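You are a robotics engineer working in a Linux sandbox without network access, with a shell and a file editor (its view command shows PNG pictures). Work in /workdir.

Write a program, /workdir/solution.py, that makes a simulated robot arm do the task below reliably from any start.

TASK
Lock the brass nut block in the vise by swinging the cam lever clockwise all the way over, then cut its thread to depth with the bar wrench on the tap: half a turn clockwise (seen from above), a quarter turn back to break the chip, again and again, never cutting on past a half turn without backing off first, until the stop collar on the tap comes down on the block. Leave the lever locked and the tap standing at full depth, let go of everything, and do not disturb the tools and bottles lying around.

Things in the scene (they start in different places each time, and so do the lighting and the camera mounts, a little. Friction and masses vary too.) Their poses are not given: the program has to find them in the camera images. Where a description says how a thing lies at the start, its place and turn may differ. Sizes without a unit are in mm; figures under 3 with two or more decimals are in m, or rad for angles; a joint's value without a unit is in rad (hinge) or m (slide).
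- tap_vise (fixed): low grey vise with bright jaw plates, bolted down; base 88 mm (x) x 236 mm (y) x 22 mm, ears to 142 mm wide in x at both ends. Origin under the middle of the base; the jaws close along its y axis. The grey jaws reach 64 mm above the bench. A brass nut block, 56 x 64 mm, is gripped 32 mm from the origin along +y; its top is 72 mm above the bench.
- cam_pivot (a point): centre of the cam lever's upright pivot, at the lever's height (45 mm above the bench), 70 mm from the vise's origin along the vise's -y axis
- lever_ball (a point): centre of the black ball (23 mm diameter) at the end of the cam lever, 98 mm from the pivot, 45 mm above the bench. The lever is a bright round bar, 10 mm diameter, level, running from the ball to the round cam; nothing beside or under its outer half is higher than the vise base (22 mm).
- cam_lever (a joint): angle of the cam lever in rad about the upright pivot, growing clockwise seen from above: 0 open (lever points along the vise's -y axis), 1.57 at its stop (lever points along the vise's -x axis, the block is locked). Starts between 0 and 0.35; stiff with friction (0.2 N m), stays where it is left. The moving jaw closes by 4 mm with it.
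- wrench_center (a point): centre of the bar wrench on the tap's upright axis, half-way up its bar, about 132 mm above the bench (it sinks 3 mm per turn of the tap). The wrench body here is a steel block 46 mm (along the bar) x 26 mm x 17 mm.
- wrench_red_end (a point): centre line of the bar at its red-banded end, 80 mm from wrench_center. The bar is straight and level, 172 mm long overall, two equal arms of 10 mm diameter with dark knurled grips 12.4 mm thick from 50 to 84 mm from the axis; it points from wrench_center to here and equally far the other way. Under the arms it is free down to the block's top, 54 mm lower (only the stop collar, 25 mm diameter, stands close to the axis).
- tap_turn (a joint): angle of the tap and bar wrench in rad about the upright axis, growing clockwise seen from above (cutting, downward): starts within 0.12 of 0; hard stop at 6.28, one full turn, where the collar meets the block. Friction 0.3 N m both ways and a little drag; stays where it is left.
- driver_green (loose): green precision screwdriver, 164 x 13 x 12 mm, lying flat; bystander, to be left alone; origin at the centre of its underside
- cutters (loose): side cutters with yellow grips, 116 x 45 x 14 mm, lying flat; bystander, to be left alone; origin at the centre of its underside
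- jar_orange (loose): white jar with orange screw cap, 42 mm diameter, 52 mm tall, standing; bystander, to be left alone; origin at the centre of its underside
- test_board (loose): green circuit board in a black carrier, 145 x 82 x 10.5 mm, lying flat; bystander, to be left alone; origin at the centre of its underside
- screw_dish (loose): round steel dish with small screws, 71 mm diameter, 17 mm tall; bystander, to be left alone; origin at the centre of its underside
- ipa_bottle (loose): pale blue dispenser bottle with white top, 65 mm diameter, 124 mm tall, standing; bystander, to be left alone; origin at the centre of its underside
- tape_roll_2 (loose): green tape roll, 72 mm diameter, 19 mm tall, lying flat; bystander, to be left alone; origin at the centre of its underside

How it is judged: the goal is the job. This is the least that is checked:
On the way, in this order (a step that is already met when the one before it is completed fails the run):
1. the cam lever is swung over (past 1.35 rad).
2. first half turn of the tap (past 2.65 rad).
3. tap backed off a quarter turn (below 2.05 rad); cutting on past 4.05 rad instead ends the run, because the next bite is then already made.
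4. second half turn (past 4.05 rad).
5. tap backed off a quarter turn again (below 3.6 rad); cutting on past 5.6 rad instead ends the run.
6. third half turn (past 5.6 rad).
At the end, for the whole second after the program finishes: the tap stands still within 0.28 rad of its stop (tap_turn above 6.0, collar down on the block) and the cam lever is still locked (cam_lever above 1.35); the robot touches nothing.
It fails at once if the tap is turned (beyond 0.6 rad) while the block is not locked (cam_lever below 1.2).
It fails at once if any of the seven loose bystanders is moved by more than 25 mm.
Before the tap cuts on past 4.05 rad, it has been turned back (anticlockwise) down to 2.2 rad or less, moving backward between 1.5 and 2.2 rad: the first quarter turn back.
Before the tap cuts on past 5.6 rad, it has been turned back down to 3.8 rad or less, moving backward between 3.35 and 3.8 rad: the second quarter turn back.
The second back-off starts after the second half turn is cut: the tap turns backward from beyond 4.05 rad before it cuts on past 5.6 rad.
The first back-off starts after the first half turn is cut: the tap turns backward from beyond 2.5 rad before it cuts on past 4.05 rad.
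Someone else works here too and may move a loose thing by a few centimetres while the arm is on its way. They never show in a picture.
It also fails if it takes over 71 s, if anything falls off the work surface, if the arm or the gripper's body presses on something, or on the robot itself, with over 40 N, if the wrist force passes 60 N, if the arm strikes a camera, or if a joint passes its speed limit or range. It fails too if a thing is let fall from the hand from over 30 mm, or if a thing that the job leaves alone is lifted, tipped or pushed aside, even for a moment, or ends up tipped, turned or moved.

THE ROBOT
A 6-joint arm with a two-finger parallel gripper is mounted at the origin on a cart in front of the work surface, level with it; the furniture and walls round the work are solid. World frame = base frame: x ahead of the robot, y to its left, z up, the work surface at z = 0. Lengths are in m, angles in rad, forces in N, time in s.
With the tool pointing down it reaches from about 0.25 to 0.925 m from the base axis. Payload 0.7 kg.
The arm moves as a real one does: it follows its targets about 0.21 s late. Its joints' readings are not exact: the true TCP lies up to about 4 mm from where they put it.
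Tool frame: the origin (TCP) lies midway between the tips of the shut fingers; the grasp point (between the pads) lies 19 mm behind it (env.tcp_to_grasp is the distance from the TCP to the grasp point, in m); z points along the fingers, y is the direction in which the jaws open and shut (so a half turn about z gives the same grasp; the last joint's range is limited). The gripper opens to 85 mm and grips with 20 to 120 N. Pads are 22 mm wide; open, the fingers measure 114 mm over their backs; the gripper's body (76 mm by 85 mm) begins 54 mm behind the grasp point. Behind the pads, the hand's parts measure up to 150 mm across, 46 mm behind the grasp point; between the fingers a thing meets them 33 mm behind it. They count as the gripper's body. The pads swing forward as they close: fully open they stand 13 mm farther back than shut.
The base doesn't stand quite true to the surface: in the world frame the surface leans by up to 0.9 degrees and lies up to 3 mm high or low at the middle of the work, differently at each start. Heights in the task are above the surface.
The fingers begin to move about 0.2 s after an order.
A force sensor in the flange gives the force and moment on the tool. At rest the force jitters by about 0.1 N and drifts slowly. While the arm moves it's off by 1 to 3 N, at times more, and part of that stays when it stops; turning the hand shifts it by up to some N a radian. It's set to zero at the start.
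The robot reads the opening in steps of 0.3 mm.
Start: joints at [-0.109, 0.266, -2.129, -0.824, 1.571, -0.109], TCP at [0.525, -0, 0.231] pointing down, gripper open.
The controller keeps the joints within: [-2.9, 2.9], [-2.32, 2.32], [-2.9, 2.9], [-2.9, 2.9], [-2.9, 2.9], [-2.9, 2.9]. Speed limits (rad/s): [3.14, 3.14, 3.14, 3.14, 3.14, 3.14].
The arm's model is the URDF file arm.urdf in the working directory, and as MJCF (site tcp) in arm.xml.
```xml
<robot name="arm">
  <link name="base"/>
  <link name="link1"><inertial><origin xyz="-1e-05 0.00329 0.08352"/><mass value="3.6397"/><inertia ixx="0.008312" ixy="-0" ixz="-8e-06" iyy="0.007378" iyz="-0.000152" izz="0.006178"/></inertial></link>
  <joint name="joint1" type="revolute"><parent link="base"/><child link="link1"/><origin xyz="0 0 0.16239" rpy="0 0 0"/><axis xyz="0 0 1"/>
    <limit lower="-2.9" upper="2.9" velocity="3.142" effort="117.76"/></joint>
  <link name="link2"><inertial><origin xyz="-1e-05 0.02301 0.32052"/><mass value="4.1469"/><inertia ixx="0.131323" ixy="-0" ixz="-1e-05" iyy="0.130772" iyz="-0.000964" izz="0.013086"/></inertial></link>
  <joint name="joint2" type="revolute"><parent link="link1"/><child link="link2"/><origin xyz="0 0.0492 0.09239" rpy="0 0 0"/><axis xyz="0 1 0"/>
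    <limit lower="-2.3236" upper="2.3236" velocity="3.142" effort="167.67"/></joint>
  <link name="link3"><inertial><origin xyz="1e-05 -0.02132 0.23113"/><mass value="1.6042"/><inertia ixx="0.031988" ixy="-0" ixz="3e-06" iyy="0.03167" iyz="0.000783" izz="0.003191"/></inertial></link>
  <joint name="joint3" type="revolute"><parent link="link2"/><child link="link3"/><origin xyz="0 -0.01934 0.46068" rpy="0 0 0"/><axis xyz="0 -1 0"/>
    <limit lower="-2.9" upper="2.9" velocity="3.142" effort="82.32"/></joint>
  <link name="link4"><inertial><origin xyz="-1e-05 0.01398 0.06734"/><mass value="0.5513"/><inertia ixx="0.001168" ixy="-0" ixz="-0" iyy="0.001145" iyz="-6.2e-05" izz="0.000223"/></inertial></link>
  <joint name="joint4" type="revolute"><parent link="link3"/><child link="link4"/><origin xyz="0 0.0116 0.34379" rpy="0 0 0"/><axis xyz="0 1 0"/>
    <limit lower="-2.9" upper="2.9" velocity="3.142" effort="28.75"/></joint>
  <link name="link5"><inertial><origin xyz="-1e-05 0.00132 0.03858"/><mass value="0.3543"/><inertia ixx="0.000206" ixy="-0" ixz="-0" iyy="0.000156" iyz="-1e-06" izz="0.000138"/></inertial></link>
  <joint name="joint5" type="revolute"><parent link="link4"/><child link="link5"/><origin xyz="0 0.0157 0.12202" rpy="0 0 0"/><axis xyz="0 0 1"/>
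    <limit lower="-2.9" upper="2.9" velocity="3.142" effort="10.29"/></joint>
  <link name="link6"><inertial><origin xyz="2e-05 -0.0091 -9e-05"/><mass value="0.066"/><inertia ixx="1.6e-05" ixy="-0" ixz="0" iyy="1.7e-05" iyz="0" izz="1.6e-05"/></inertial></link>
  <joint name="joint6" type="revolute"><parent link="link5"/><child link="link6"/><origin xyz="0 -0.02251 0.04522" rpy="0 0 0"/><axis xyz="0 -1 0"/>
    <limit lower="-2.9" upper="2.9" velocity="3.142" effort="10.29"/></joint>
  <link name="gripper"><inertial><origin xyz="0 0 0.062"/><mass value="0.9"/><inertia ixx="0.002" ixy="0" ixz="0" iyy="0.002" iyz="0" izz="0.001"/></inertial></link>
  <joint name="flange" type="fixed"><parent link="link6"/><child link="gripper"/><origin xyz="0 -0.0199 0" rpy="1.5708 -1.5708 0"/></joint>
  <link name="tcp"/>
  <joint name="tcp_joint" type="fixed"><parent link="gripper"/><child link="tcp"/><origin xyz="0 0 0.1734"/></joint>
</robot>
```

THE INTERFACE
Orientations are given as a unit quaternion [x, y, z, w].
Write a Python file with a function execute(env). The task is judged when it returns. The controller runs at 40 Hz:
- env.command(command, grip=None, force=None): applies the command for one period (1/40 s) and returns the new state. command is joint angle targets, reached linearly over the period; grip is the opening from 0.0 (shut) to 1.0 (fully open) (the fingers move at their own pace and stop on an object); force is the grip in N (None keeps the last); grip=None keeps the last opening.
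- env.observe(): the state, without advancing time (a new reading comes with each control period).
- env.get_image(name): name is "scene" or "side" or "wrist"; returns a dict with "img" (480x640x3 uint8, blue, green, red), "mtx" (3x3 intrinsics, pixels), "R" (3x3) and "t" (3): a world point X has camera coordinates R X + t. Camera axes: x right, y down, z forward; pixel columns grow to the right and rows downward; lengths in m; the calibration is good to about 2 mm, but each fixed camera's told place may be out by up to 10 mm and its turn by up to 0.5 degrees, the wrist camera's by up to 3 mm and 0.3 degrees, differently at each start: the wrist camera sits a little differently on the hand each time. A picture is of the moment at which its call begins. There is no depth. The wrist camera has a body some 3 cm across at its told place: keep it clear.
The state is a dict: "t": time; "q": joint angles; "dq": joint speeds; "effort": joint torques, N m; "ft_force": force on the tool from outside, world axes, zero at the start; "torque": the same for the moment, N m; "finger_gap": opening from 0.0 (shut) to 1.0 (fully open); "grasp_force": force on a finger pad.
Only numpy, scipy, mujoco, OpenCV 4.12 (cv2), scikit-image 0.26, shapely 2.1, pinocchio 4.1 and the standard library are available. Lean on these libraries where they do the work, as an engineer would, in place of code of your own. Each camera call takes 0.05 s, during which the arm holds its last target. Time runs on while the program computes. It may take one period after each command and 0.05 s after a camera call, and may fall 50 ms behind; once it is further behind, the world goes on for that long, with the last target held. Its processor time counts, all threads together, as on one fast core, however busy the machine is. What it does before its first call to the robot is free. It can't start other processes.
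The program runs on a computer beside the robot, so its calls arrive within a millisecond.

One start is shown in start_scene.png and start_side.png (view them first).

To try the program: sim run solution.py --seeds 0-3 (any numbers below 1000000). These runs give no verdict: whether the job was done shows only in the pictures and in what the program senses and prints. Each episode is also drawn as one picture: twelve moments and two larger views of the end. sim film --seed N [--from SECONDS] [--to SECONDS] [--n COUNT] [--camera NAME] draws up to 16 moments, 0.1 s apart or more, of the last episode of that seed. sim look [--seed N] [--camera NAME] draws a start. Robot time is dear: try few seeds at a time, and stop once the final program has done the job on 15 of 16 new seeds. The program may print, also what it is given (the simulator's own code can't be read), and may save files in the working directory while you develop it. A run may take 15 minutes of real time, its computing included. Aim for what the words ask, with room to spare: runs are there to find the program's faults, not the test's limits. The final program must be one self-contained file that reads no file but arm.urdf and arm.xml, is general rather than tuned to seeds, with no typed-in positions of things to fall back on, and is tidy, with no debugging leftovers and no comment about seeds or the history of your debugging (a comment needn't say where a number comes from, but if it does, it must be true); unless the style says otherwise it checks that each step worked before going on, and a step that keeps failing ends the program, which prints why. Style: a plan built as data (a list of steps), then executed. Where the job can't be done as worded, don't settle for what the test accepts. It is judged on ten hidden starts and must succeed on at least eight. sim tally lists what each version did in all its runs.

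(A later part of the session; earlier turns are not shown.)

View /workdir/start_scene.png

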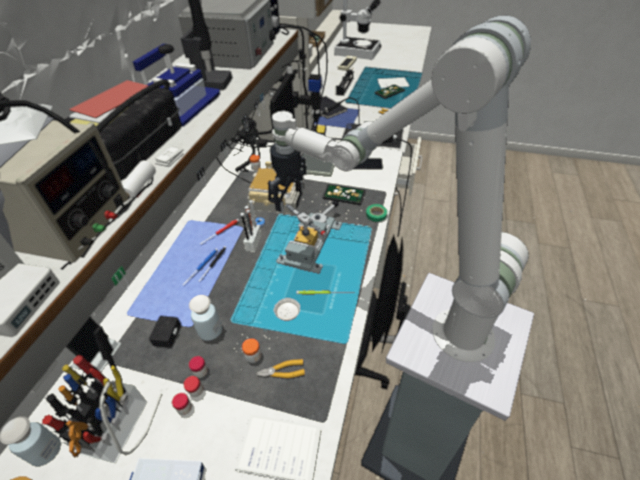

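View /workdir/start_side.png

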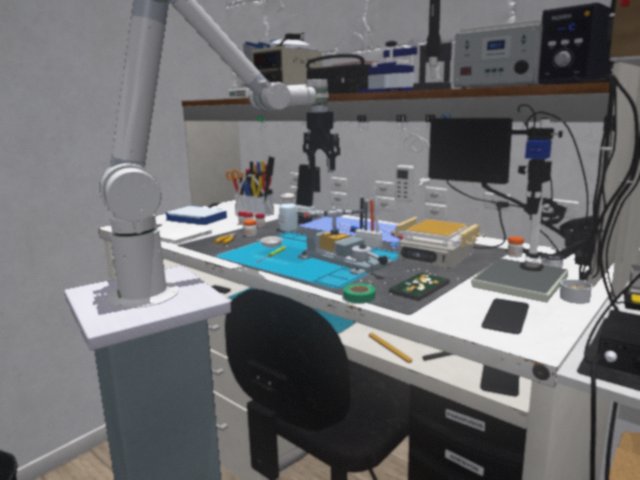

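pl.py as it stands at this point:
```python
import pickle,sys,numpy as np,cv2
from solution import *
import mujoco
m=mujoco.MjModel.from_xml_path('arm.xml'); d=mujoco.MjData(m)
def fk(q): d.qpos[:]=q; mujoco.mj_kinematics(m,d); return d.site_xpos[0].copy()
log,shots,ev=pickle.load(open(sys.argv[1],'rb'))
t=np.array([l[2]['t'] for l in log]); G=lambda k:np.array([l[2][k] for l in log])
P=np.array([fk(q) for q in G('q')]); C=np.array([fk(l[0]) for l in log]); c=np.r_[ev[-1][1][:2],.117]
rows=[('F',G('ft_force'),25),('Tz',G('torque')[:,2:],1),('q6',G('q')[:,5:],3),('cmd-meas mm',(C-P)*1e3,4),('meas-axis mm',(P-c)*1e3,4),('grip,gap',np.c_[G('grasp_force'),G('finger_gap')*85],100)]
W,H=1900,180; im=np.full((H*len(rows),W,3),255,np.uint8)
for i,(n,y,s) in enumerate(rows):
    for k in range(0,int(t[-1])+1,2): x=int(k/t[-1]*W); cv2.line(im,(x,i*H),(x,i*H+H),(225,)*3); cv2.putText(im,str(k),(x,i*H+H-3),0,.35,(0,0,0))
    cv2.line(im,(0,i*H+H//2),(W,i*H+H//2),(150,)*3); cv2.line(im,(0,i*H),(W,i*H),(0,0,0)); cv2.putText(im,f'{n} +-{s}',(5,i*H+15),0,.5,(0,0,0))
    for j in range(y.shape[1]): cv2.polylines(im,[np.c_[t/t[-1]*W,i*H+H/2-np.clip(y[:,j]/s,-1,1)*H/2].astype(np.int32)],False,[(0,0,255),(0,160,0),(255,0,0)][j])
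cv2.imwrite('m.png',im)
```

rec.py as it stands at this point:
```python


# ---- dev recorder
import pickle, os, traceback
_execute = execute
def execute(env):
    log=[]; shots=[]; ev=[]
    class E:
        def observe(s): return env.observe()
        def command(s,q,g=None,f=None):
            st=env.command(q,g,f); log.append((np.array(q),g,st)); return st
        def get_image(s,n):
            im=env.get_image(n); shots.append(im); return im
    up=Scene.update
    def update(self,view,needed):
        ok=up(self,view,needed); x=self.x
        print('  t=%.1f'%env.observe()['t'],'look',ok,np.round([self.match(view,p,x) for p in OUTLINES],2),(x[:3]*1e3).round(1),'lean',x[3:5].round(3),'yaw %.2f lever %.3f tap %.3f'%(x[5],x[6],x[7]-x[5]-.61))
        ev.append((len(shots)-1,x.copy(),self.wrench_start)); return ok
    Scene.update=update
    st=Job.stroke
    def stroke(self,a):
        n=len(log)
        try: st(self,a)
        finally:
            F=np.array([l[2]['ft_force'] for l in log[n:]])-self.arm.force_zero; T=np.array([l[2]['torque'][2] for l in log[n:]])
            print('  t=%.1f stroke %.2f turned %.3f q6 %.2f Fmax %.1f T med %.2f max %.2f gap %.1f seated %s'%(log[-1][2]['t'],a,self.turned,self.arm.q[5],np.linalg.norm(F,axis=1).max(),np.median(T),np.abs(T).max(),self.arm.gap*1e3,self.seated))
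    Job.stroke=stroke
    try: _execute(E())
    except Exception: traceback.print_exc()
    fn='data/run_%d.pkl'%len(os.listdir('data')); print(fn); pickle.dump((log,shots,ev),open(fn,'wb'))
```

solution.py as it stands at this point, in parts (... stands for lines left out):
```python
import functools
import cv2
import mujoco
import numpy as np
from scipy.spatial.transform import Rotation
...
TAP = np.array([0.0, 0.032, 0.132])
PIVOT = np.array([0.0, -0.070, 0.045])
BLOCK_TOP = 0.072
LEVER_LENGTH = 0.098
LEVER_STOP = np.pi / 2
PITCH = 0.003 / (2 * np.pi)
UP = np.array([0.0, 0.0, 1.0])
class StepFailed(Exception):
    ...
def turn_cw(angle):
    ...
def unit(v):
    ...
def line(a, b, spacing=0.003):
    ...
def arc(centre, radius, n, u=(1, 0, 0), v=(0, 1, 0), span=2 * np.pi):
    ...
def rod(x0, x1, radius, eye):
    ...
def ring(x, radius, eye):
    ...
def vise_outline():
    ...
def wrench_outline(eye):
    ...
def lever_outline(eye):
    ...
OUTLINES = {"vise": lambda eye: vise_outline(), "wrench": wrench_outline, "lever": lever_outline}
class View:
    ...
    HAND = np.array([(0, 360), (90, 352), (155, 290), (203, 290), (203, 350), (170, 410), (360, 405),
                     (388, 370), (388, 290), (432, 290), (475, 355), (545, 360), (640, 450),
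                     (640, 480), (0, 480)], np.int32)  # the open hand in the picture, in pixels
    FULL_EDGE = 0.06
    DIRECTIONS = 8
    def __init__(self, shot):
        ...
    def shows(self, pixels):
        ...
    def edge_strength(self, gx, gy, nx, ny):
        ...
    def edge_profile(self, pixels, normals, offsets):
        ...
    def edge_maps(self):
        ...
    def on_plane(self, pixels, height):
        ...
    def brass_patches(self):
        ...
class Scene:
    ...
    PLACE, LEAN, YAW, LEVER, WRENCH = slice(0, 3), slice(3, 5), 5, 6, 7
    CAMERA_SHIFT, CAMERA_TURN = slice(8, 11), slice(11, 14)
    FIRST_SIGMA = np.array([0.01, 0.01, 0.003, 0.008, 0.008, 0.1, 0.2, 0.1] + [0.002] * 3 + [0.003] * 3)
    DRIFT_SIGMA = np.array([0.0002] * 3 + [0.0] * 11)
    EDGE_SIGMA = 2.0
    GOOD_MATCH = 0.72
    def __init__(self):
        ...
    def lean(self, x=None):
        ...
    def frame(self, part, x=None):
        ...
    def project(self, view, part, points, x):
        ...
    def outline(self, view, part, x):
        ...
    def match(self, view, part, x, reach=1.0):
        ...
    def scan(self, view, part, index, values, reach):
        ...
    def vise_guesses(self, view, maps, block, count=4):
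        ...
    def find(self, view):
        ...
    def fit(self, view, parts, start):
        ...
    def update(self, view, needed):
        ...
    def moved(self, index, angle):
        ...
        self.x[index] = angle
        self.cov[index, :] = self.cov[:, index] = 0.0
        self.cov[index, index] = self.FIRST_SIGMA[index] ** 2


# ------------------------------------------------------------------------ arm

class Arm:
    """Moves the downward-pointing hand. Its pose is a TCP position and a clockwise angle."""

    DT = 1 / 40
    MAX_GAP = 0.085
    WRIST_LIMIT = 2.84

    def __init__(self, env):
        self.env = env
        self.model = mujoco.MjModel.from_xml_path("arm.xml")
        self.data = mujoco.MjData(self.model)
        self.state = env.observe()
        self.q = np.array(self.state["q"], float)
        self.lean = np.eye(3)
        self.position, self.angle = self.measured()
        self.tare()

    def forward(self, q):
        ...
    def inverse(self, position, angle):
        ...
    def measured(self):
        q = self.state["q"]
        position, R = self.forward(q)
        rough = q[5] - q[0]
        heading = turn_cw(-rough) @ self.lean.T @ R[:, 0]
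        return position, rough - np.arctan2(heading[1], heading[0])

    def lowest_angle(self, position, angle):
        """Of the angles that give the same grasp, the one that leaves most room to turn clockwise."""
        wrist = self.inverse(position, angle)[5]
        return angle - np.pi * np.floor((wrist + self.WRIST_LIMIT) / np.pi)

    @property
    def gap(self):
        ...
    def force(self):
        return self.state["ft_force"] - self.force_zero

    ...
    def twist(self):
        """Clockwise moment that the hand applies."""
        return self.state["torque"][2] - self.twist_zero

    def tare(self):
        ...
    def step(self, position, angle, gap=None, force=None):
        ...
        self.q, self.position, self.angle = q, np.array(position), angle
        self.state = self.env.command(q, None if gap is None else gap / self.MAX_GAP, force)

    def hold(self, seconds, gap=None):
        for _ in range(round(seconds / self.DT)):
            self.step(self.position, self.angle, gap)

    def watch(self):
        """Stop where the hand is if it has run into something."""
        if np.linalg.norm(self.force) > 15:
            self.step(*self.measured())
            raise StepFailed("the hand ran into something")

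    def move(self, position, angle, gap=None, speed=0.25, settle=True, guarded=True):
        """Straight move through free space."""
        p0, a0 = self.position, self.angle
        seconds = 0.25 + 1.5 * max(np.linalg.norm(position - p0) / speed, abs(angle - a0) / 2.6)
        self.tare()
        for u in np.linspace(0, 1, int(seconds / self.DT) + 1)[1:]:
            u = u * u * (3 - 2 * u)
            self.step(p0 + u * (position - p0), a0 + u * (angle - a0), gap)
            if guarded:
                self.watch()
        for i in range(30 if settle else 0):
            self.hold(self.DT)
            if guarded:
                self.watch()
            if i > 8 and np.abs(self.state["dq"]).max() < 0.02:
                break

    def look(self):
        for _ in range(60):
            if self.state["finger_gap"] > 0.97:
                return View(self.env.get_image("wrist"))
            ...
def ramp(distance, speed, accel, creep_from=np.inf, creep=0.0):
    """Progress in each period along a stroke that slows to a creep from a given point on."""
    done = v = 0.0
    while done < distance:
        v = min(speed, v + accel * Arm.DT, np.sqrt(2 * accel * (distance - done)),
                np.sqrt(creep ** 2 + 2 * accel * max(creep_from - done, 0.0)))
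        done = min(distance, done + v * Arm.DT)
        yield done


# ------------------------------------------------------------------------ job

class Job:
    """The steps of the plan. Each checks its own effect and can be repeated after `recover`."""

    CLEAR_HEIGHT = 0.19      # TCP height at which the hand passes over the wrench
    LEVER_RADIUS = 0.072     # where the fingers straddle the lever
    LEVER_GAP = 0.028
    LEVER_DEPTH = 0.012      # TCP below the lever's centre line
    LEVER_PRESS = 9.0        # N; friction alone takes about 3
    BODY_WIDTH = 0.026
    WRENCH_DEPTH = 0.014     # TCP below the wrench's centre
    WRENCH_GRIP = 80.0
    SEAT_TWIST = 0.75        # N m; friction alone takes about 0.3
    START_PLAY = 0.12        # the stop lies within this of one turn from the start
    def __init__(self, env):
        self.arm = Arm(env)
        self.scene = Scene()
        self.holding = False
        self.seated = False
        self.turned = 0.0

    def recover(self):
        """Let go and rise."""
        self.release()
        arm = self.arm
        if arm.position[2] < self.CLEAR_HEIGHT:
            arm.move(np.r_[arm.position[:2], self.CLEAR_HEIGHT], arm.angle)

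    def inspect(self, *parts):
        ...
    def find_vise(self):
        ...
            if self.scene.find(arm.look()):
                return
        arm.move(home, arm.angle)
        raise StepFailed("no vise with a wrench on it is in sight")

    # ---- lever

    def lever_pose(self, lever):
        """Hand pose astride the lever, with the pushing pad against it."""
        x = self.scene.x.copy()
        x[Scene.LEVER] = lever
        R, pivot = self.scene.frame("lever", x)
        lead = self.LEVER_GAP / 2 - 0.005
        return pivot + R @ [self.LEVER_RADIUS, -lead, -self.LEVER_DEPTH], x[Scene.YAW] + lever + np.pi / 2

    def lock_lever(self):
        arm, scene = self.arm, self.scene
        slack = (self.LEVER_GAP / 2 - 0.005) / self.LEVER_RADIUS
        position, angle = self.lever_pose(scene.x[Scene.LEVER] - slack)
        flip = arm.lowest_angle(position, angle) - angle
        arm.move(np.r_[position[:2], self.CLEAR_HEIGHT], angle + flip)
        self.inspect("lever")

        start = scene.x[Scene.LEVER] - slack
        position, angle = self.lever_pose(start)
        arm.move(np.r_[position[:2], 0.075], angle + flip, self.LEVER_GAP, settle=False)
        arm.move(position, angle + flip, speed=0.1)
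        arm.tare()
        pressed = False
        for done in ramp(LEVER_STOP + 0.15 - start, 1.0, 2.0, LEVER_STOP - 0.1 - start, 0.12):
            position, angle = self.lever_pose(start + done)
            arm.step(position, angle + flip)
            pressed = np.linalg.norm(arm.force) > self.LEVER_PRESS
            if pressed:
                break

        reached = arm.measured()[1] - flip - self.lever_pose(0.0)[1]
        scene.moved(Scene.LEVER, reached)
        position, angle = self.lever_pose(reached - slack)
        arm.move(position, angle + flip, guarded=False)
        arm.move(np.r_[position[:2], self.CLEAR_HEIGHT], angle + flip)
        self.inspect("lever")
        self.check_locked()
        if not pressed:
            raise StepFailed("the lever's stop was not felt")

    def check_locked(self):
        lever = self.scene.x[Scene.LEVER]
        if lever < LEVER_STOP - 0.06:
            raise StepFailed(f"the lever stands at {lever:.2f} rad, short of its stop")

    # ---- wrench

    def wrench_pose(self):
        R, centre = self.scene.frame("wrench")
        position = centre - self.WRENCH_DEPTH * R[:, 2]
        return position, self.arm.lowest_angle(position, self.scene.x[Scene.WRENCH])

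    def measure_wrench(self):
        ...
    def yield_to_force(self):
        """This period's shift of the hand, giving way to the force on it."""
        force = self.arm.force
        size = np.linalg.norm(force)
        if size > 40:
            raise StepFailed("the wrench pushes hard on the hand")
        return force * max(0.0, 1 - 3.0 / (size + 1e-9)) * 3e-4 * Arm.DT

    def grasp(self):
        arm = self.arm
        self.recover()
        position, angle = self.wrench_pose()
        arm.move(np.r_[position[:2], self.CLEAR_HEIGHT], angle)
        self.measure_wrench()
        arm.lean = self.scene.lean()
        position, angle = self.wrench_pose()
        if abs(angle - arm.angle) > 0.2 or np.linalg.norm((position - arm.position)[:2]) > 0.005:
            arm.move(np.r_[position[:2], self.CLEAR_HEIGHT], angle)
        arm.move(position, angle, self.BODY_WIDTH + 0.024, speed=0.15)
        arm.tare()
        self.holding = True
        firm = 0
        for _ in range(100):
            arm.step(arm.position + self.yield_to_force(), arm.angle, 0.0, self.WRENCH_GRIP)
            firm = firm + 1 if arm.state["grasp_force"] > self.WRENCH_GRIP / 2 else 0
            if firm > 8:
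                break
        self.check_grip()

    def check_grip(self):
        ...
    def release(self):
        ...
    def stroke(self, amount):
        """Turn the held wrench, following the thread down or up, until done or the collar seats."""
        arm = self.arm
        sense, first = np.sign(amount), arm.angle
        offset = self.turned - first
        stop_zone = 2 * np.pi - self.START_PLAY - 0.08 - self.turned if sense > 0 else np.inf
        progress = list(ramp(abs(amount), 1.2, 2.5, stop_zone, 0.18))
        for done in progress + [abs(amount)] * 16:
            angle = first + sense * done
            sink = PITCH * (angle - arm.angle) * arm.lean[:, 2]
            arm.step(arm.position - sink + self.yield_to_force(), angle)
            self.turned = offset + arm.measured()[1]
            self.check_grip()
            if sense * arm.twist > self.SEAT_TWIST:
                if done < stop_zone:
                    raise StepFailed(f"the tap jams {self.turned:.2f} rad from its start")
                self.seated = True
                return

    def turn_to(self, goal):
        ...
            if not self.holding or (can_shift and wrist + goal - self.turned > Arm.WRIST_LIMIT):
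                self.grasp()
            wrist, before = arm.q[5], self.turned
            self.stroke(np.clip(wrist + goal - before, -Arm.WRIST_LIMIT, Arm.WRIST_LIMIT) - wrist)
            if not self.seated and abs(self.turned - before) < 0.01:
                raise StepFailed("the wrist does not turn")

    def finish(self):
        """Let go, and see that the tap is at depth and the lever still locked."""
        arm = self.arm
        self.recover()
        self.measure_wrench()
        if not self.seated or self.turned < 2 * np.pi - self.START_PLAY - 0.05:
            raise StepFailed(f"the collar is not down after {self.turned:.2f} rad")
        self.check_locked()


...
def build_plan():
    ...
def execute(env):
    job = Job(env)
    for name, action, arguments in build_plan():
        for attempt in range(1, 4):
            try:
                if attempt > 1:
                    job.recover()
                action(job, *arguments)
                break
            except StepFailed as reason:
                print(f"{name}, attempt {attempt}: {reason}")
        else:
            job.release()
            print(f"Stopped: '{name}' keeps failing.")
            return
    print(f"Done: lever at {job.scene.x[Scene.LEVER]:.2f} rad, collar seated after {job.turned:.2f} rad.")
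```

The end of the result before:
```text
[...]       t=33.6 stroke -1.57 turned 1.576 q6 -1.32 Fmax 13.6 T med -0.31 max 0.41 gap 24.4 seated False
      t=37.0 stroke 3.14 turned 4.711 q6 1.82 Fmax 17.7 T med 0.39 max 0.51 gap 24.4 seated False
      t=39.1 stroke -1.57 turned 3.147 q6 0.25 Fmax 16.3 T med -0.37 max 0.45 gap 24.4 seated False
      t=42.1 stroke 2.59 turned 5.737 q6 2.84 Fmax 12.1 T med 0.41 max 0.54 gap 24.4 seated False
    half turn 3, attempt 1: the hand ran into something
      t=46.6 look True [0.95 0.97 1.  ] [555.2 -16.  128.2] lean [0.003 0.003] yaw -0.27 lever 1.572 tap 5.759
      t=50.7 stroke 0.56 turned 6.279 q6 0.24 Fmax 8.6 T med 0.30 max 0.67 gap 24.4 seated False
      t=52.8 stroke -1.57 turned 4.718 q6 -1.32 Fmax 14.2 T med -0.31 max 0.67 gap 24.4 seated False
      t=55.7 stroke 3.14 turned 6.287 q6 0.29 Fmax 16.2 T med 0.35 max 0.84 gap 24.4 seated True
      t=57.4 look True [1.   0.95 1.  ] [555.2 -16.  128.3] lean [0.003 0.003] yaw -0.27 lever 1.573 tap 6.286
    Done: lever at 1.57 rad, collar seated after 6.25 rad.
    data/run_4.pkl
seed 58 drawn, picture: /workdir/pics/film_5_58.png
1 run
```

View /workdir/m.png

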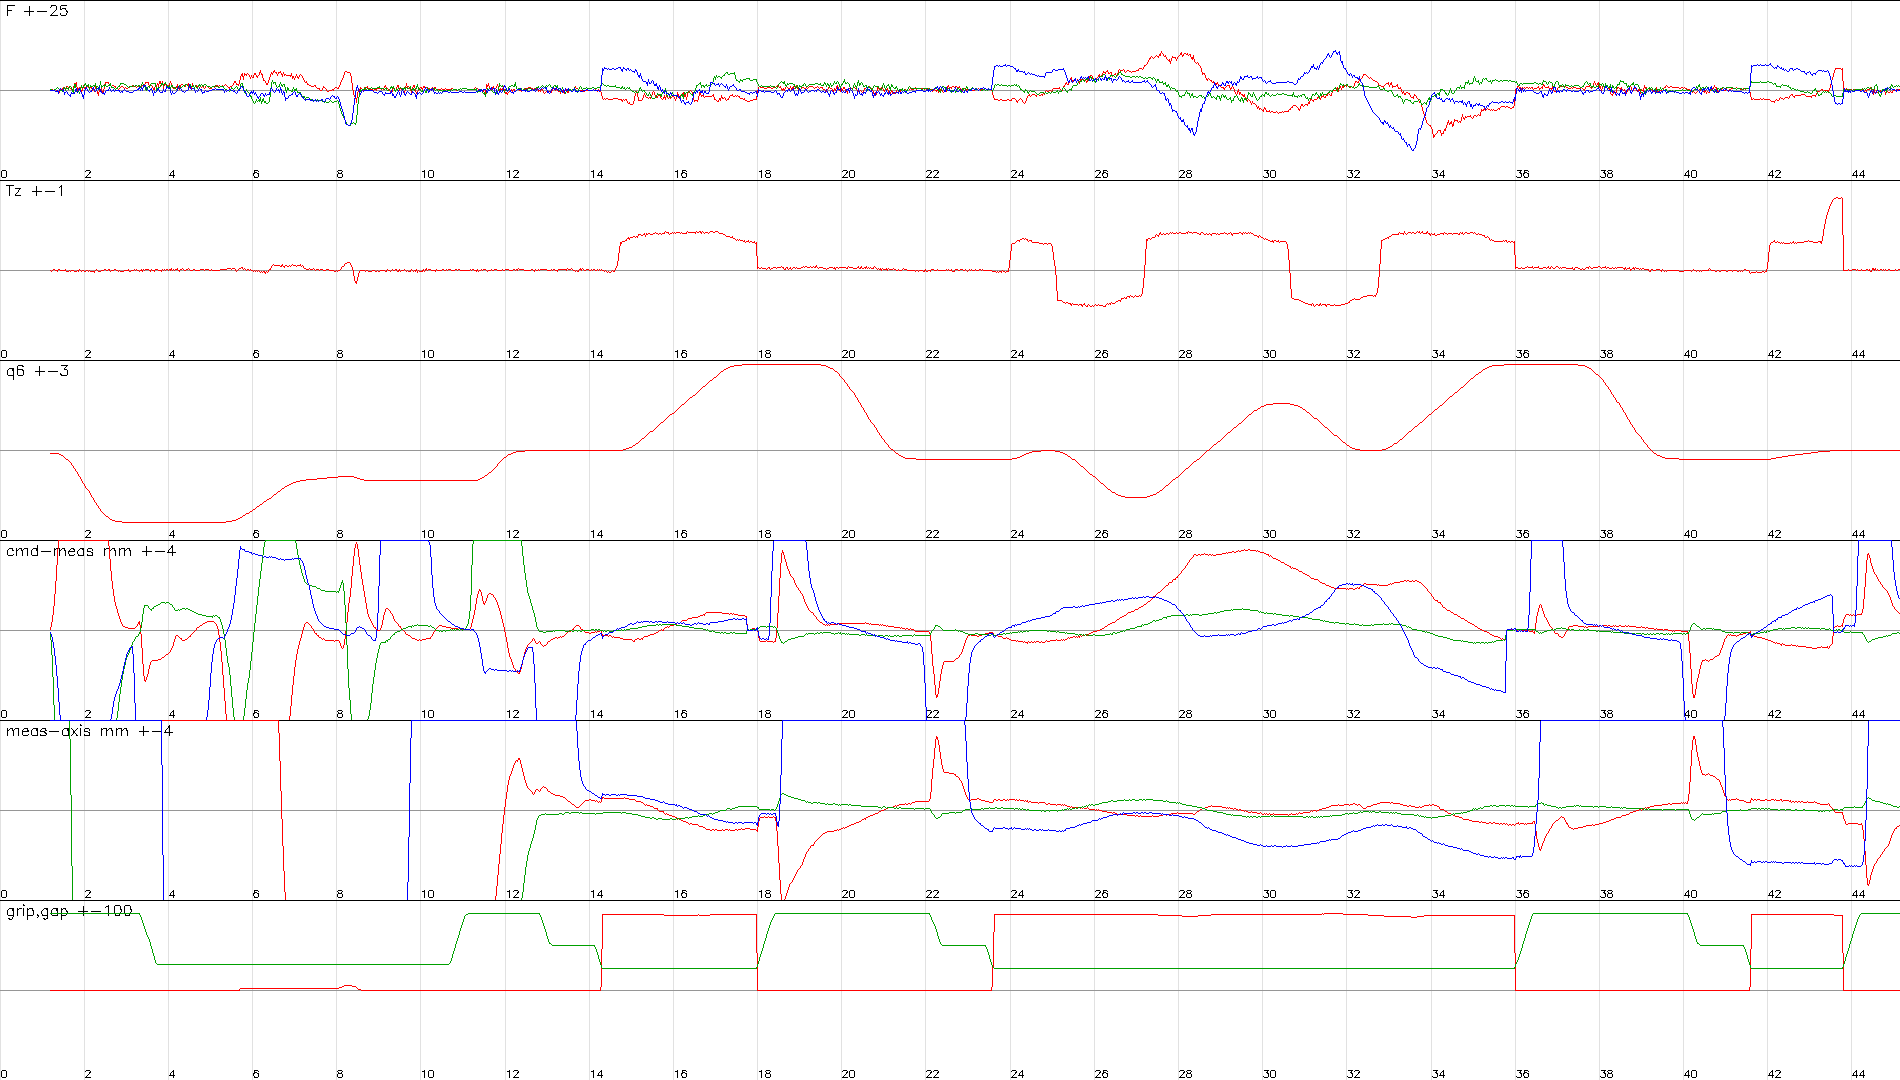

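```bash
cd /workdir; python3 pl.py data/run_4.pkl
```

View /workdir/m.png

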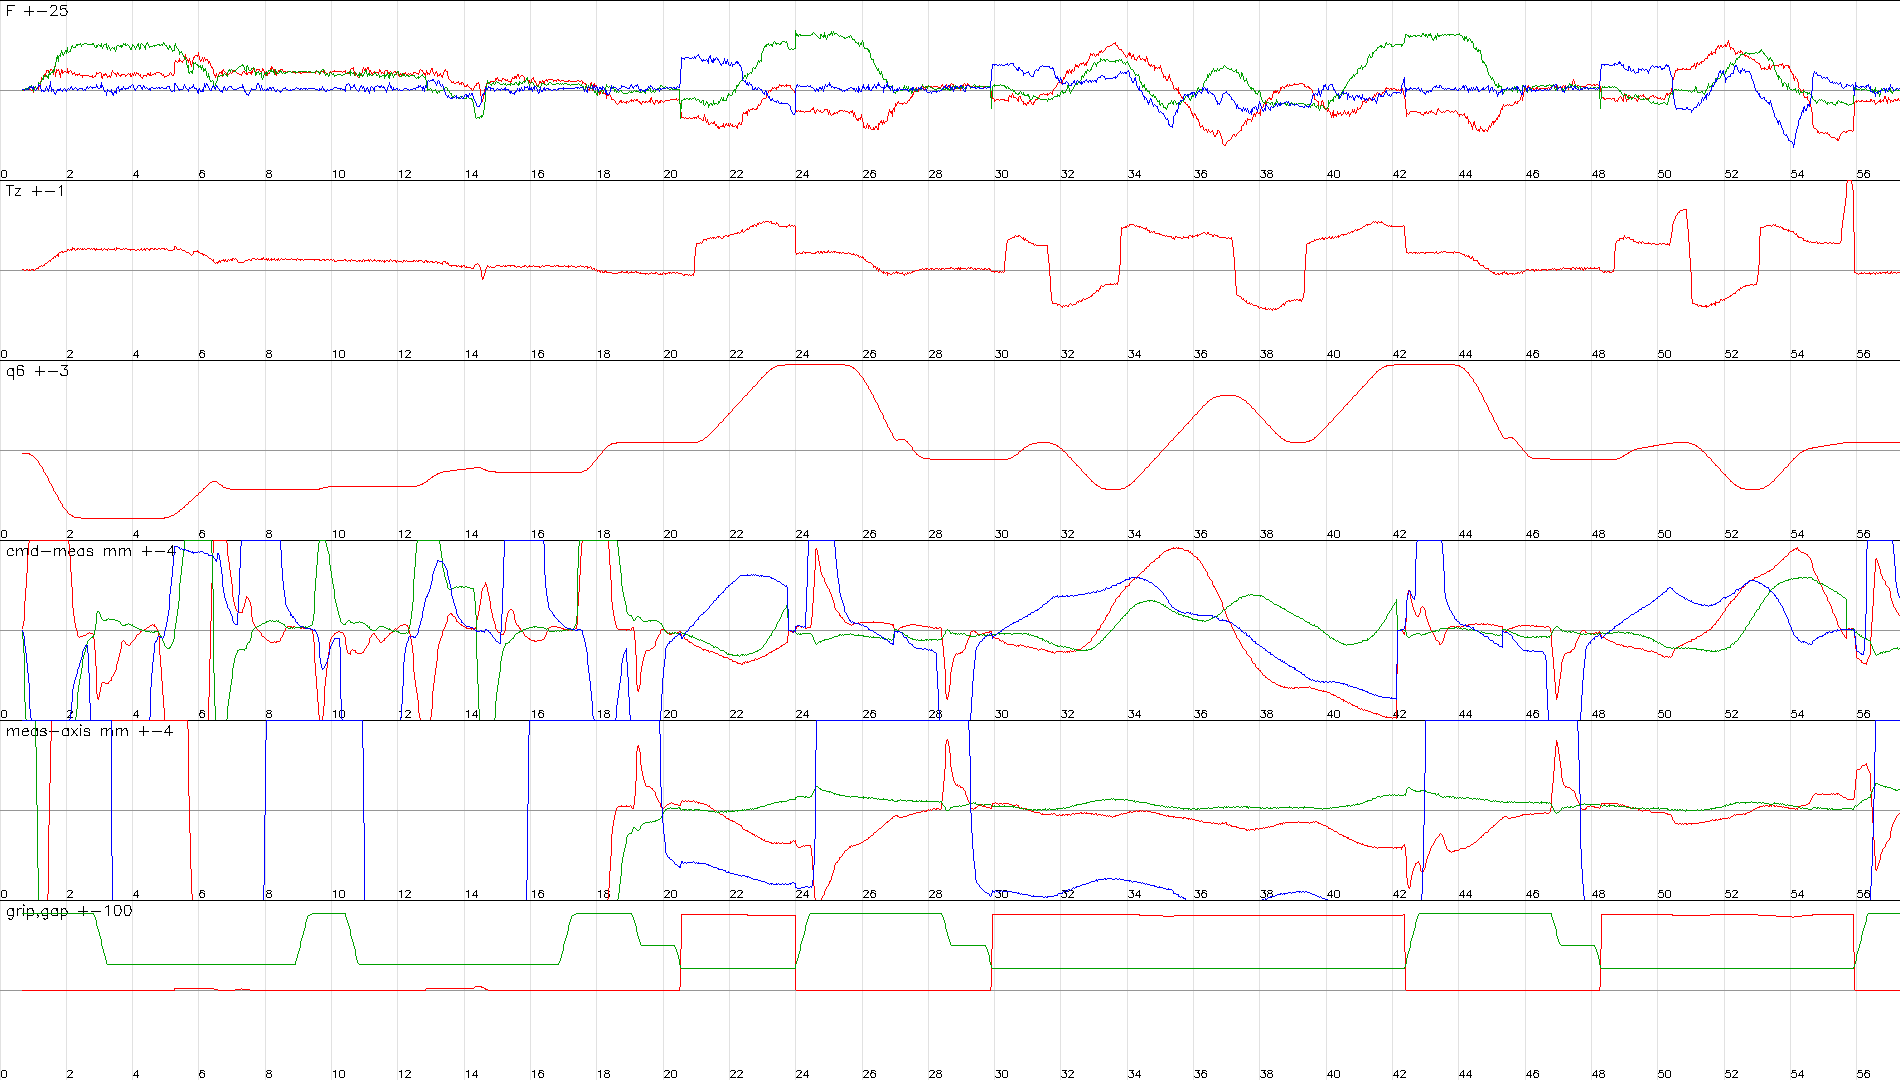

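```bash
cd /workdir; cat > fb.py <<'E'
import pickle,numpy as np
np.set_printoptions(precision=3,suppress=True,linewidth=200)
for r in (2,3,4):
    log,_,_=pickle.load(open(f'data/run_{r}.pkl','rb')); G=lambda k:np.array([l[2][k] for l in log])
    q=G('q'); a=q[:,5]-q[:,0]; t=G('t'); free=G('grasp_force')<.05; W=np.c_[G('ft_force'),G('torque')[:,2]]
    X=np.c_[np.ones_like(a),np.cos(a)-1,np.sin(a)]
    for name,tr in (('all',free),('t<5',free&(t<5)),('t<14',free&(t<14))):
        c=np.linalg.solve(X[tr].T@X[tr]+.05*np.eye(3),X[tr].T@W[tr]); e=(W-X@c)[free]
        print(r,name,'rms',e.std(0),'max',np.abs(e).max(0),c.T.ravel() if name=='all' else '')
E
python3 fb.py
```

```text
2 all rms [0.519 0.573 0.535 0.007] max [2.321 2.266 2.054 0.03 ] [ 0.06   2.193 -1.204 -0.367 -1.078 -2.088 -0.236 -0.075 -0.298  0.    -0.033 -0.009]
2 t<5 rms [0.962 0.819 1.149 0.008] max [2.857 2.799 3.78  0.036] 
2 t<14 rms [0.552 0.581 0.568 0.007] max [2.268 2.292 2.446 0.033] 
3 all rms [0.52  0.535 0.572 0.008] max [2.384 2.062 2.612 0.028] [ 0.035 -0.348 -0.472  0.278 -0.605  0.242 -0.342  0.018 -0.117 -0.002 -0.011  0.015]
3 t<5 rms [0.646 0.754 0.628 0.008] max [2.889 2.873 3.16  0.031] 
3 t<14 rms [0.543 0.55  0.92  0.008] max [2.378 2.186 4.186 0.03 ] 
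4 all rms [0.537 0.519 0.56  0.007] max [2.113 2.19  2.145 0.023] [-0.151  2.368 -7.802  0.228 -7.641 -2.271  0.318 -0.046  0.04  -0.005 -0.108 -0.1  ]
4 t<5 rms [0.562 1.017 0.882 0.008] max [2.291 3.633 3.365 0.024] 
4 t<14 rms [0.537 0.53  0.586 0.008] max [2.121 2.217 2.611 0.023]
```

```bash
cd /workdir; python3 - <<'E'
def between(s,a,b,new):
    i=s.index(a); j=s.index(b,i); return s[:i]+new+s[j:]
def rep(s,a,b):
    assert a in s,a
    return s.replace(a,b)
s=open('motion.py').read()
s=rep(s,'class Arm:','''class LoadSensor:
    """Force on the hand and its moment about z, less an offset that changes as the hand turns.

    The offset is a sinusoid of the hand's angle, fitted to the readings taken in free space.
    """

    def __init__(self):
        self.normal = 0.05 * np.eye(3)
        self.sums = np.zeros((3, 4))
        self.zero = np.zeros(4)

    @staticmethod
    def sample(state):
        angle = state["q"][5] - state["q"][0]
        return np.array([1.0, np.cos(angle) - 1, np.sin(angle)]), np.r_[state["ft_force"], state["torque"][2]]

    def learn(self, state):
        basis, reading = self.sample(state)
        self.normal += np.outer(basis, basis)
        self.sums += np.outer(basis, reading)

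    def load(self, state):
        basis, reading = self.sample(state)
        return reading - basis @ np.linalg.solve(self.normal, self.sums)


class Arm:''').replace("        self.zero = np.zeros(4)\n","")
s=rep(s,"        self.tare()\n\n    def forward","        self.sensor = LoadSensor()\n\n    def forward")
s=between(s,"    def lowest_angle","    @property",'''    def roomiest_angle(self, position, angle, sense):
        """Of the angles that give the same grasp, the one with most room to turn (+1 clockwise)."""
        wrist = self.inverse(position, angle)[5]
        return angle - sense * np.pi * np.floor((sense * wrist + self.WRIST_LIMIT - 0.02) / np.pi)

''')
s=rep(s,'self.state["ft_force"] - self.force_zero','self.sensor.load(self.state)[:3]')
s=rep(s,'self.state["torque"][2] - self.twist_zero','self.sensor.load(self.state)[3]')
s=between(s,"    def tare","    def step(","")
s=between(s,"    def watch","    def look",'''    def watch(self):
        """In free space: stop if the hand has run into something, else learn the sensor's offset."""
        if np.linalg.norm(self.force) > 15:
            self.step(*self.measured())
            raise StepFailed("the hand ran into something")
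        self.sensor.learn(self.state)

    def move(self, position, angle, gap=None, speed=0.25, settle=True, guarded=True):
        """Straight move. It is unguarded only where it leads away from a contact."""
        p0, a0 = self.position, self.angle
        seconds = 0.25 + 1.5 * max(np.linalg.norm(position - p0) / speed, abs(angle - a0) / 2.6)
        periods = int(seconds / self.DT)
        for i in range(1, periods + (30 if settle else 1)):
            u = min(i / periods, 1.0)
            u = u * u * (3 - 2 * u)
            self.step(p0 + u * (position - p0), a0 + u * (angle - a0), gap)
            if guarded:
                self.watch()
            if i > periods + 8 and np.abs(self.state["dq"]).max() < 0.02:
                break

''')
s=s.replace("        arm.tare()\n","")
s=rep(s,"self.CLEAR_HEIGHT], arm.angle)\n\n    def inspect","self.CLEAR_HEIGHT], arm.angle, guarded=False)\n\n    def inspect")
s=rep(s,"        if arm.position[2] < self.CLEAR_HEIGHT:","        if arm.position[2] < self.CLEAR_HEIGHT - 0.005:")
s=between(s,"    def lever_pose","    def check_locked",'''    def lever_pose(self, lever):
        """Hand pose astride the lever, with the pushing pad against it."""
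        x = self.scene.x.copy()
        x[Scene.LEVER] = lever
        R, pivot = self.scene.frame("lever", x)
        position = pivot + R @ [self.LEVER_RADIUS, -self.LEVER_PLAY, -self.LEVER_DEPTH]
        return position, x[Scene.YAW] + lever + np.pi / 2

    def lock_lever(self):
        """Straddle the lever, push it round until its stop is felt, rise, and see where it stands."""
        arm, scene = self.arm, self.scene
        slack = self.LEVER_PLAY / self.LEVER_RADIUS
        position, angle = self.lever_pose(scene.x[Scene.LEVER] - slack)
        flip = arm.roomiest_angle(position, angle, 1) - angle
        arm.move(self.above(position), angle + flip)
        self.inspect("lever")

        start = scene.x[Scene.LEVER] - slack
        position, angle = self.lever_pose(start)
        arm.move(position + 0.04 * UP, angle + flip, self.LEVER_GAP, settle=False)
        arm.move(position, angle + flip, speed=0.1)
        for done in ramp(LEVER_STOP + 0.15 - start, 0.8, 2.0, LEVER_STOP - 0.1 - start, 0.12):
            position, angle = self.lever_pose(start + done)
            arm.step(position, angle + flip)
            resistance = arm.force @ turn_cw(angle)[:, 1]
            if resistance > self.LEVER_PRESS or np.linalg.norm(arm.force) > 2 * self.LEVER_PRESS:
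                break

        reached = arm.measured()[1] - flip - self.lever_pose(0.0)[1]
        position, angle = self.lever_pose(reached - slack)
        arm.move(position, angle + flip, guarded=False)
        arm.move(self.above(position), angle + flip)
        self.inspect("lever")
        self.check_locked()

''')
s=rep(s,"    LEVER_DEPTH =","    LEVER_PLAY = LEVER_GAP / 2 - 0.005\n    LEVER_DEPTH =")
s=rep(s,"    SEAT_TWIST = 0.75        # N m; friction alone takes about 0.3\n","    SEAT_TWIST = 0.55        # N m; friction alone takes about 0.3\n    JAM_TWIST = 0.9\n    YIELD_RATE = 3e-4        # m/s per N beyond YIELD_FROM\n    YIELD_FROM = 3.0\n")
s=rep(s,"max(0.0, 1 - 3.0 / (size + 1e-9)) * 3e-4 * Arm.DT","(1 - self.YIELD_FROM / max(size, self.YIELD_FROM)) * self.YIELD_RATE * Arm.DT")
s=rep(s,"    def recover(self):","    def above(self, position):\n        return np.r_[position[:2], self.CLEAR_HEIGHT]\n\n    def recover(self):")
s=s.replace("np.r_[arm.position[:2], self.CLEAR_HEIGHT]","self.above(arm.position)").replace("arm.move(np.r_[position[:2], self.CLEAR_HEIGHT]","arm.move(self.above(position)")
s=rep(s,"def wrench_pose(self):","def wrench_pose(self, sense):").replace("self.wrench_pose()","self.wrench_pose(sense)")
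s=rep(s,"self.arm.lowest_angle(position, self.scene.x[Scene.WRENCH])","self.arm.roomiest_angle(position, self.scene.x[Scene.WRENCH], sense)")
s=rep(s,"    def grasp(self):\n",'    def grasp(self, sense):\n        """Take a new hold of the wrench\'s body, with room to turn in the given sense."""\n')
s=between(s,"            if sense * arm.twist >","    def finish",'''            if done > stop_zone and arm.twist > self.SEAT_TWIST:
                self.seated = True
                return
            if abs(arm.twist) > self.JAM_TWIST:
                raise StepFailed(f"the tap jams {self.turned:.2f} rad from its start")

    def turn_to(self, goal):
        """Turn the tap to `goal` rad from its start, taking a new hold whenever the wrist runs out."""
        arm, limit = self.arm, Arm.WRIST_LIMIT
        while not self.seated and abs(goal - self.turned) > 0.05:
            sense = np.sign(goal - self.turned)
            fits = abs(arm.q[5] + goal - self.turned) < limit
            better_hold = sense * arm.q[5] - np.pi > 0.03 - limit
            if not self.holding or (better_hold and not fits):
                self.grasp(sense)
            wrist, before = arm.q[5], self.turned
            self.stroke(np.clip(wrist + goal - before, -limit, limit) - wrist)
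            if not self.seated and abs(self.turned - before) < 0.01:
                raise StepFailed("the wrist does not turn")

''')
s=rep(s,'''locked."""
        arm = self.arm
''','''locked."""
''')
s=rep(s,"            job.release()\n            print","            job.recover()\n            print")
open('motion.py','w').write(s)
s=open('vis.py').read()
s='''"""Lock a nut block with a cam lever, then tap it to depth: half a turn on, a quarter turn back.

The wrist camera locates the vise, the lever and the wrench by fitting their outlines to its
pictures. The lever is pushed round to its stop. The wrench is held by its body and turned with the
last joint, while the hand gives way to side forces. Units: m, rad, N, s.
"""
'''+s
open('vis.py','w').write(s)
s=open('rec.py').read()
s=s.replace("F=np.array([l[2]['ft_force'] for l in log[n:]])-self.arm.force_zero; T=np.array([l[2]['torque'][2] for l in log[n:]])","L=np.array([self.arm.sensor.load(l[2]) for l in log[n:]]); F=L[:,:3]; T=L[:,3]")
open('rec.py','w').write(s)
E
cat vis.py motion.py > solution.py; cat solution.py rec.py > dev.py; sim run dev.py --seeds 58;  sim run dev.py --seeds 30; sim run dev.py --seeds 49; python3 pl.py data/run_5.pkl
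```

View /workdir/m.png

```text
seed 58: ran (46.58 s, 0.66 s of it while the program computed)
  peaks (forces smoothed over 0.04 s; joint_speed as a share of its limit): {'wrist_N': 16.62, 'joint_speed': 0.7}
  printed:
      t=0.7 look True [0.99 0.98 1.  ] [557.1 -15.5 128.3] lean [ 0.005 -0.   ] yaw -0.26 lever 0.078 tap 0.033
      t=2.6 look True [1.   0.88 0.99] [555.3 -16.4 128.4] lean [0.005 0.   ] yaw -0.26 lever 0.078 tap 0.034
      t=11.1 look True [1.   0.97 1.  ] [555.3 -16.4 128.4] lean [0.004 0.002] yaw -0.26 lever 1.569 tap 0.035
      t=12.6 look True [1.   0.96 1.  ] [555.2 -16.1 128.2] lean [0.004 0.003] yaw -0.27 lever 1.571 tap 0.035
      t=17.5 stroke 2.59 turned 2.589 q6 2.84 Fmax 10.3 T med 0.39 max 0.42 gap 24.4 seated False
      t=21.6 look True [0.95 0.99 1.  ] [555.2 -16.1 128.2] lean [0.004 0.003] yaw -0.27 lever 1.571 tap 2.614
      t=24.9 stroke 0.56 turned 3.138 q6 0.24 Fmax 8.2 T med 0.33 max 0.39 gap 24.4 seated False
      t=27.0 stroke -1.57 turned 1.577 q6 -1.32 Fmax 9.5 T med -0.38 max 0.42 gap 24.4 seated False
      t=30.4 stroke 3.14 turned 4.712 q6 1.82 Fmax 14.8 T med 0.38 max 0.41 gap 24.4 seated False
      t=32.5 stroke -1.57 turned 3.147 q6 0.25 Fmax 14.3 T med -0.37 max 0.41 gap 24.4 seated False
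      t=35.5 stroke 2.59 turned 5.741 q6 2.84 Fmax 16.9 T med 0.39 max 0.42 gap 24.4 seated False
      t=39.7 look True [0.95 0.98 1.  ] [555.2 -16.1 128.2] lean [0.004 0.003] yaw -0.27 lever 1.572 tap 5.759
      t=43.6 stroke 0.56 turned 6.272 q6 0.24 Fmax 7.8 T med 0.32 max 0.56 gap 24.4 seated True
      t=45.2 look True [1.   0.95 1.  ] [555.2 -16.  128.2] lean [0.004 0.003] yaw -0.27 lever 1.572 tap 6.288
    Done: lever at 1.57 rad, collar seated after 6.25 rad.
    data/run_5.pkl
seed 58 drawn, picture: /workdir/pics/film_6_58.png
1 run
seed 30: ran (51.99 s, 0.79 s of it while the program computed)
  peaks (forces smoothed over 0.04 s; joint_speed as a share of its limit): {'wrist_N': 20.31, 'joint_speed': 0.7}
  printed:
      t=0.8 look True [0.92 0.78 1.  ] [501.  -78.4 130.2] lean [-0.005 -0.014] yaw -0.49 lever 0.296 tap -0.069
      t=3.1 look True [1. 0. 1.] [502.7 -79.2 130.5] lean [-0.007 -0.015] yaw -0.49 lever 0.292 tap -0.069
      t=11.2 look True [1.   0.97 0.99] [502.3 -79.5 130.1] lean [-0.009 -0.016] yaw -0.49 lever 1.566 tap -0.075
      t=12.7 look True [1.   0.96 1.  ] [502.3 -79.3 130. ] lean [-0.01  -0.017] yaw -0.49 lever 1.567 tap -0.075
      t=17.9 stroke 3.06 turned 3.050 q6 2.84 Fmax 8.8 T med 0.38 max 0.42 gap 24.7 seated False
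      t=22.1 look True [0.99 0.96 1.  ] [502.2 -79.3 130. ] lean [-0.01  -0.018] yaw -0.49 lever 1.568 tap 2.973
      t=24.8 stroke 0.10 turned 3.137 q6 -0.21 Fmax 9.0 T med 0.29 max 0.34 gap 24.7 seated False
      t=26.9 stroke -1.57 turned 1.576 q6 -1.78 Fmax 12.2 T med -0.36 max 0.43 gap 24.7 seated False
      t=30.4 stroke 3.14 turned 4.711 q6 1.36 Fmax 21.1 T med 0.39 max 0.46 gap 24.7 seated False
      t=32.5 stroke -1.57 turned 3.146 q6 -0.21 Fmax 15.2 T med -0.37 max 0.44 gap 24.7 seated False
      t=36.4 stroke 3.05 turned 6.189 q6 2.84 Fmax 18.6 T med 0.36 max 0.41 gap 24.7 seated False
      t=40.5 look True [0.98 0.97 1.  ] [502.2 -79.3 129.9] lean [-0.011 -0.018] yaw -0.49 lever 1.569 tap 6.109
      t=43.5 stroke 0.10 turned 6.281 q6 -0.21 Fmax 11.7 T med 0.30 max 0.32 gap 24.7 seated False
      t=45.6 stroke -1.57 turned 4.721 q6 -1.78 Fmax 13.8 T med -0.35 max 0.39 gap 24.7 seated False
      t=49.0 stroke 3.13 turned 6.385 q6 -0.08 Fmax 20.2 T med 0.31 max 0.60 gap 24.7 seated True
      t=50.7 look True [1.   0.98 1.  ] [502.2 -79.3 130. ] lean [-0.011 -0.018] yaw -0.49 lever 1.570 tap 6.288
    Done: lever at 1.57 rad, collar seated after 6.36 rad.
    data/run_6.pkl
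seed 30 drawn, picture: /workdir/pics/film_7_30.png
1 run
seed 49: ran (51.45 s, 0.62 s of it while the program computed)
  peaks (forces smoothed over 0.04 s; joint_speed as a share of its limit): {'wrist_N': 16.33, 'joint_speed': 0.71}
  printed:
      t=0.6 look True [0.99 0.95 1.  ] [519.1  38.2 132.2] lean [ 0.005 -0.005] yaw -0.35 lever 0.247 tap -0.013
      t=2.4 look True [1.   0.   0.96] [518.1  39.1 132.3] lean [ 0.005 -0.005] yaw -0.35 lever 0.242 tap -0.014
      t=10.7 look True [1.   0.99 0.99] [518.2  39.  132.4] lean [ 0.004 -0.004] yaw -0.35 lever 1.571 tap -0.015
      t=12.2 look True [0.99 0.97 1.  ] [518.1  39.1 132.3] lean [ 0.005 -0.004] yaw -0.35 lever 1.573 tap -0.015
      t=17.1 stroke 2.63 turned 2.624 q6 2.84 Fmax 10.4 T med 0.38 max 0.42 gap 24.4 seated False
      t=21.2 look True [0.94 0.96 1.  ] [518.   39.1 132.3] lean [ 0.005 -0.004] yaw -0.35 lever 1.574 tap 2.604
      t=24.3 stroke 0.53 turned 3.138 q6 0.21 Fmax 9.9 T med 0.34 max 0.38 gap 24.7 seated False
      t=26.4 stroke -1.57 turned 1.577 q6 -1.36 Fmax 8.6 T med -0.38 max 0.44 gap 24.7 seated False
      t=29.9 stroke 3.14 turned 4.712 q6 1.78 Fmax 13.7 T med 0.38 max 0.42 gap 24.7 seated False
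      t=32.0 stroke -1.57 turned 3.148 q6 0.21 Fmax 15.1 T med -0.36 max 0.41 gap 24.4 seated False
      t=35.0 stroke 2.63 turned 5.775 q6 2.84 Fmax 16.7 T med 0.39 max 0.43 gap 24.4 seated False
      t=39.2 look True [0.94 0.96 1.  ] [518.   39.2 132.4] lean [ 0.005 -0.004] yaw -0.35 lever 1.574 tap 5.746
      t=43.2 stroke 0.53 turned 6.281 q6 0.21 Fmax 12.6 T med 0.31 max 0.36 gap 24.4 seated False
      t=45.4 stroke -1.57 turned 4.720 q6 -1.36 Fmax 12.6 T med -0.37 max 0.45 gap 24.4 seated False
      t=48.4 stroke 3.13 turned 6.327 q6 0.28 Fmax 11.5 T med 0.34 max 0.60 gap 24.4 seated True
      t=50.1 look True [1.   0.96 1.  ] [517.9  39.1 132.3] lean [ 0.005 -0.004] yaw -0.35 lever 1.575 tap 6.288
    Done: lever at 1.57 rad, collar seated after 6.30 rad.
    data/run_7.pkl
seed 49 drawn, picture: /workdir/pics/film_8_49.png
1 run
```

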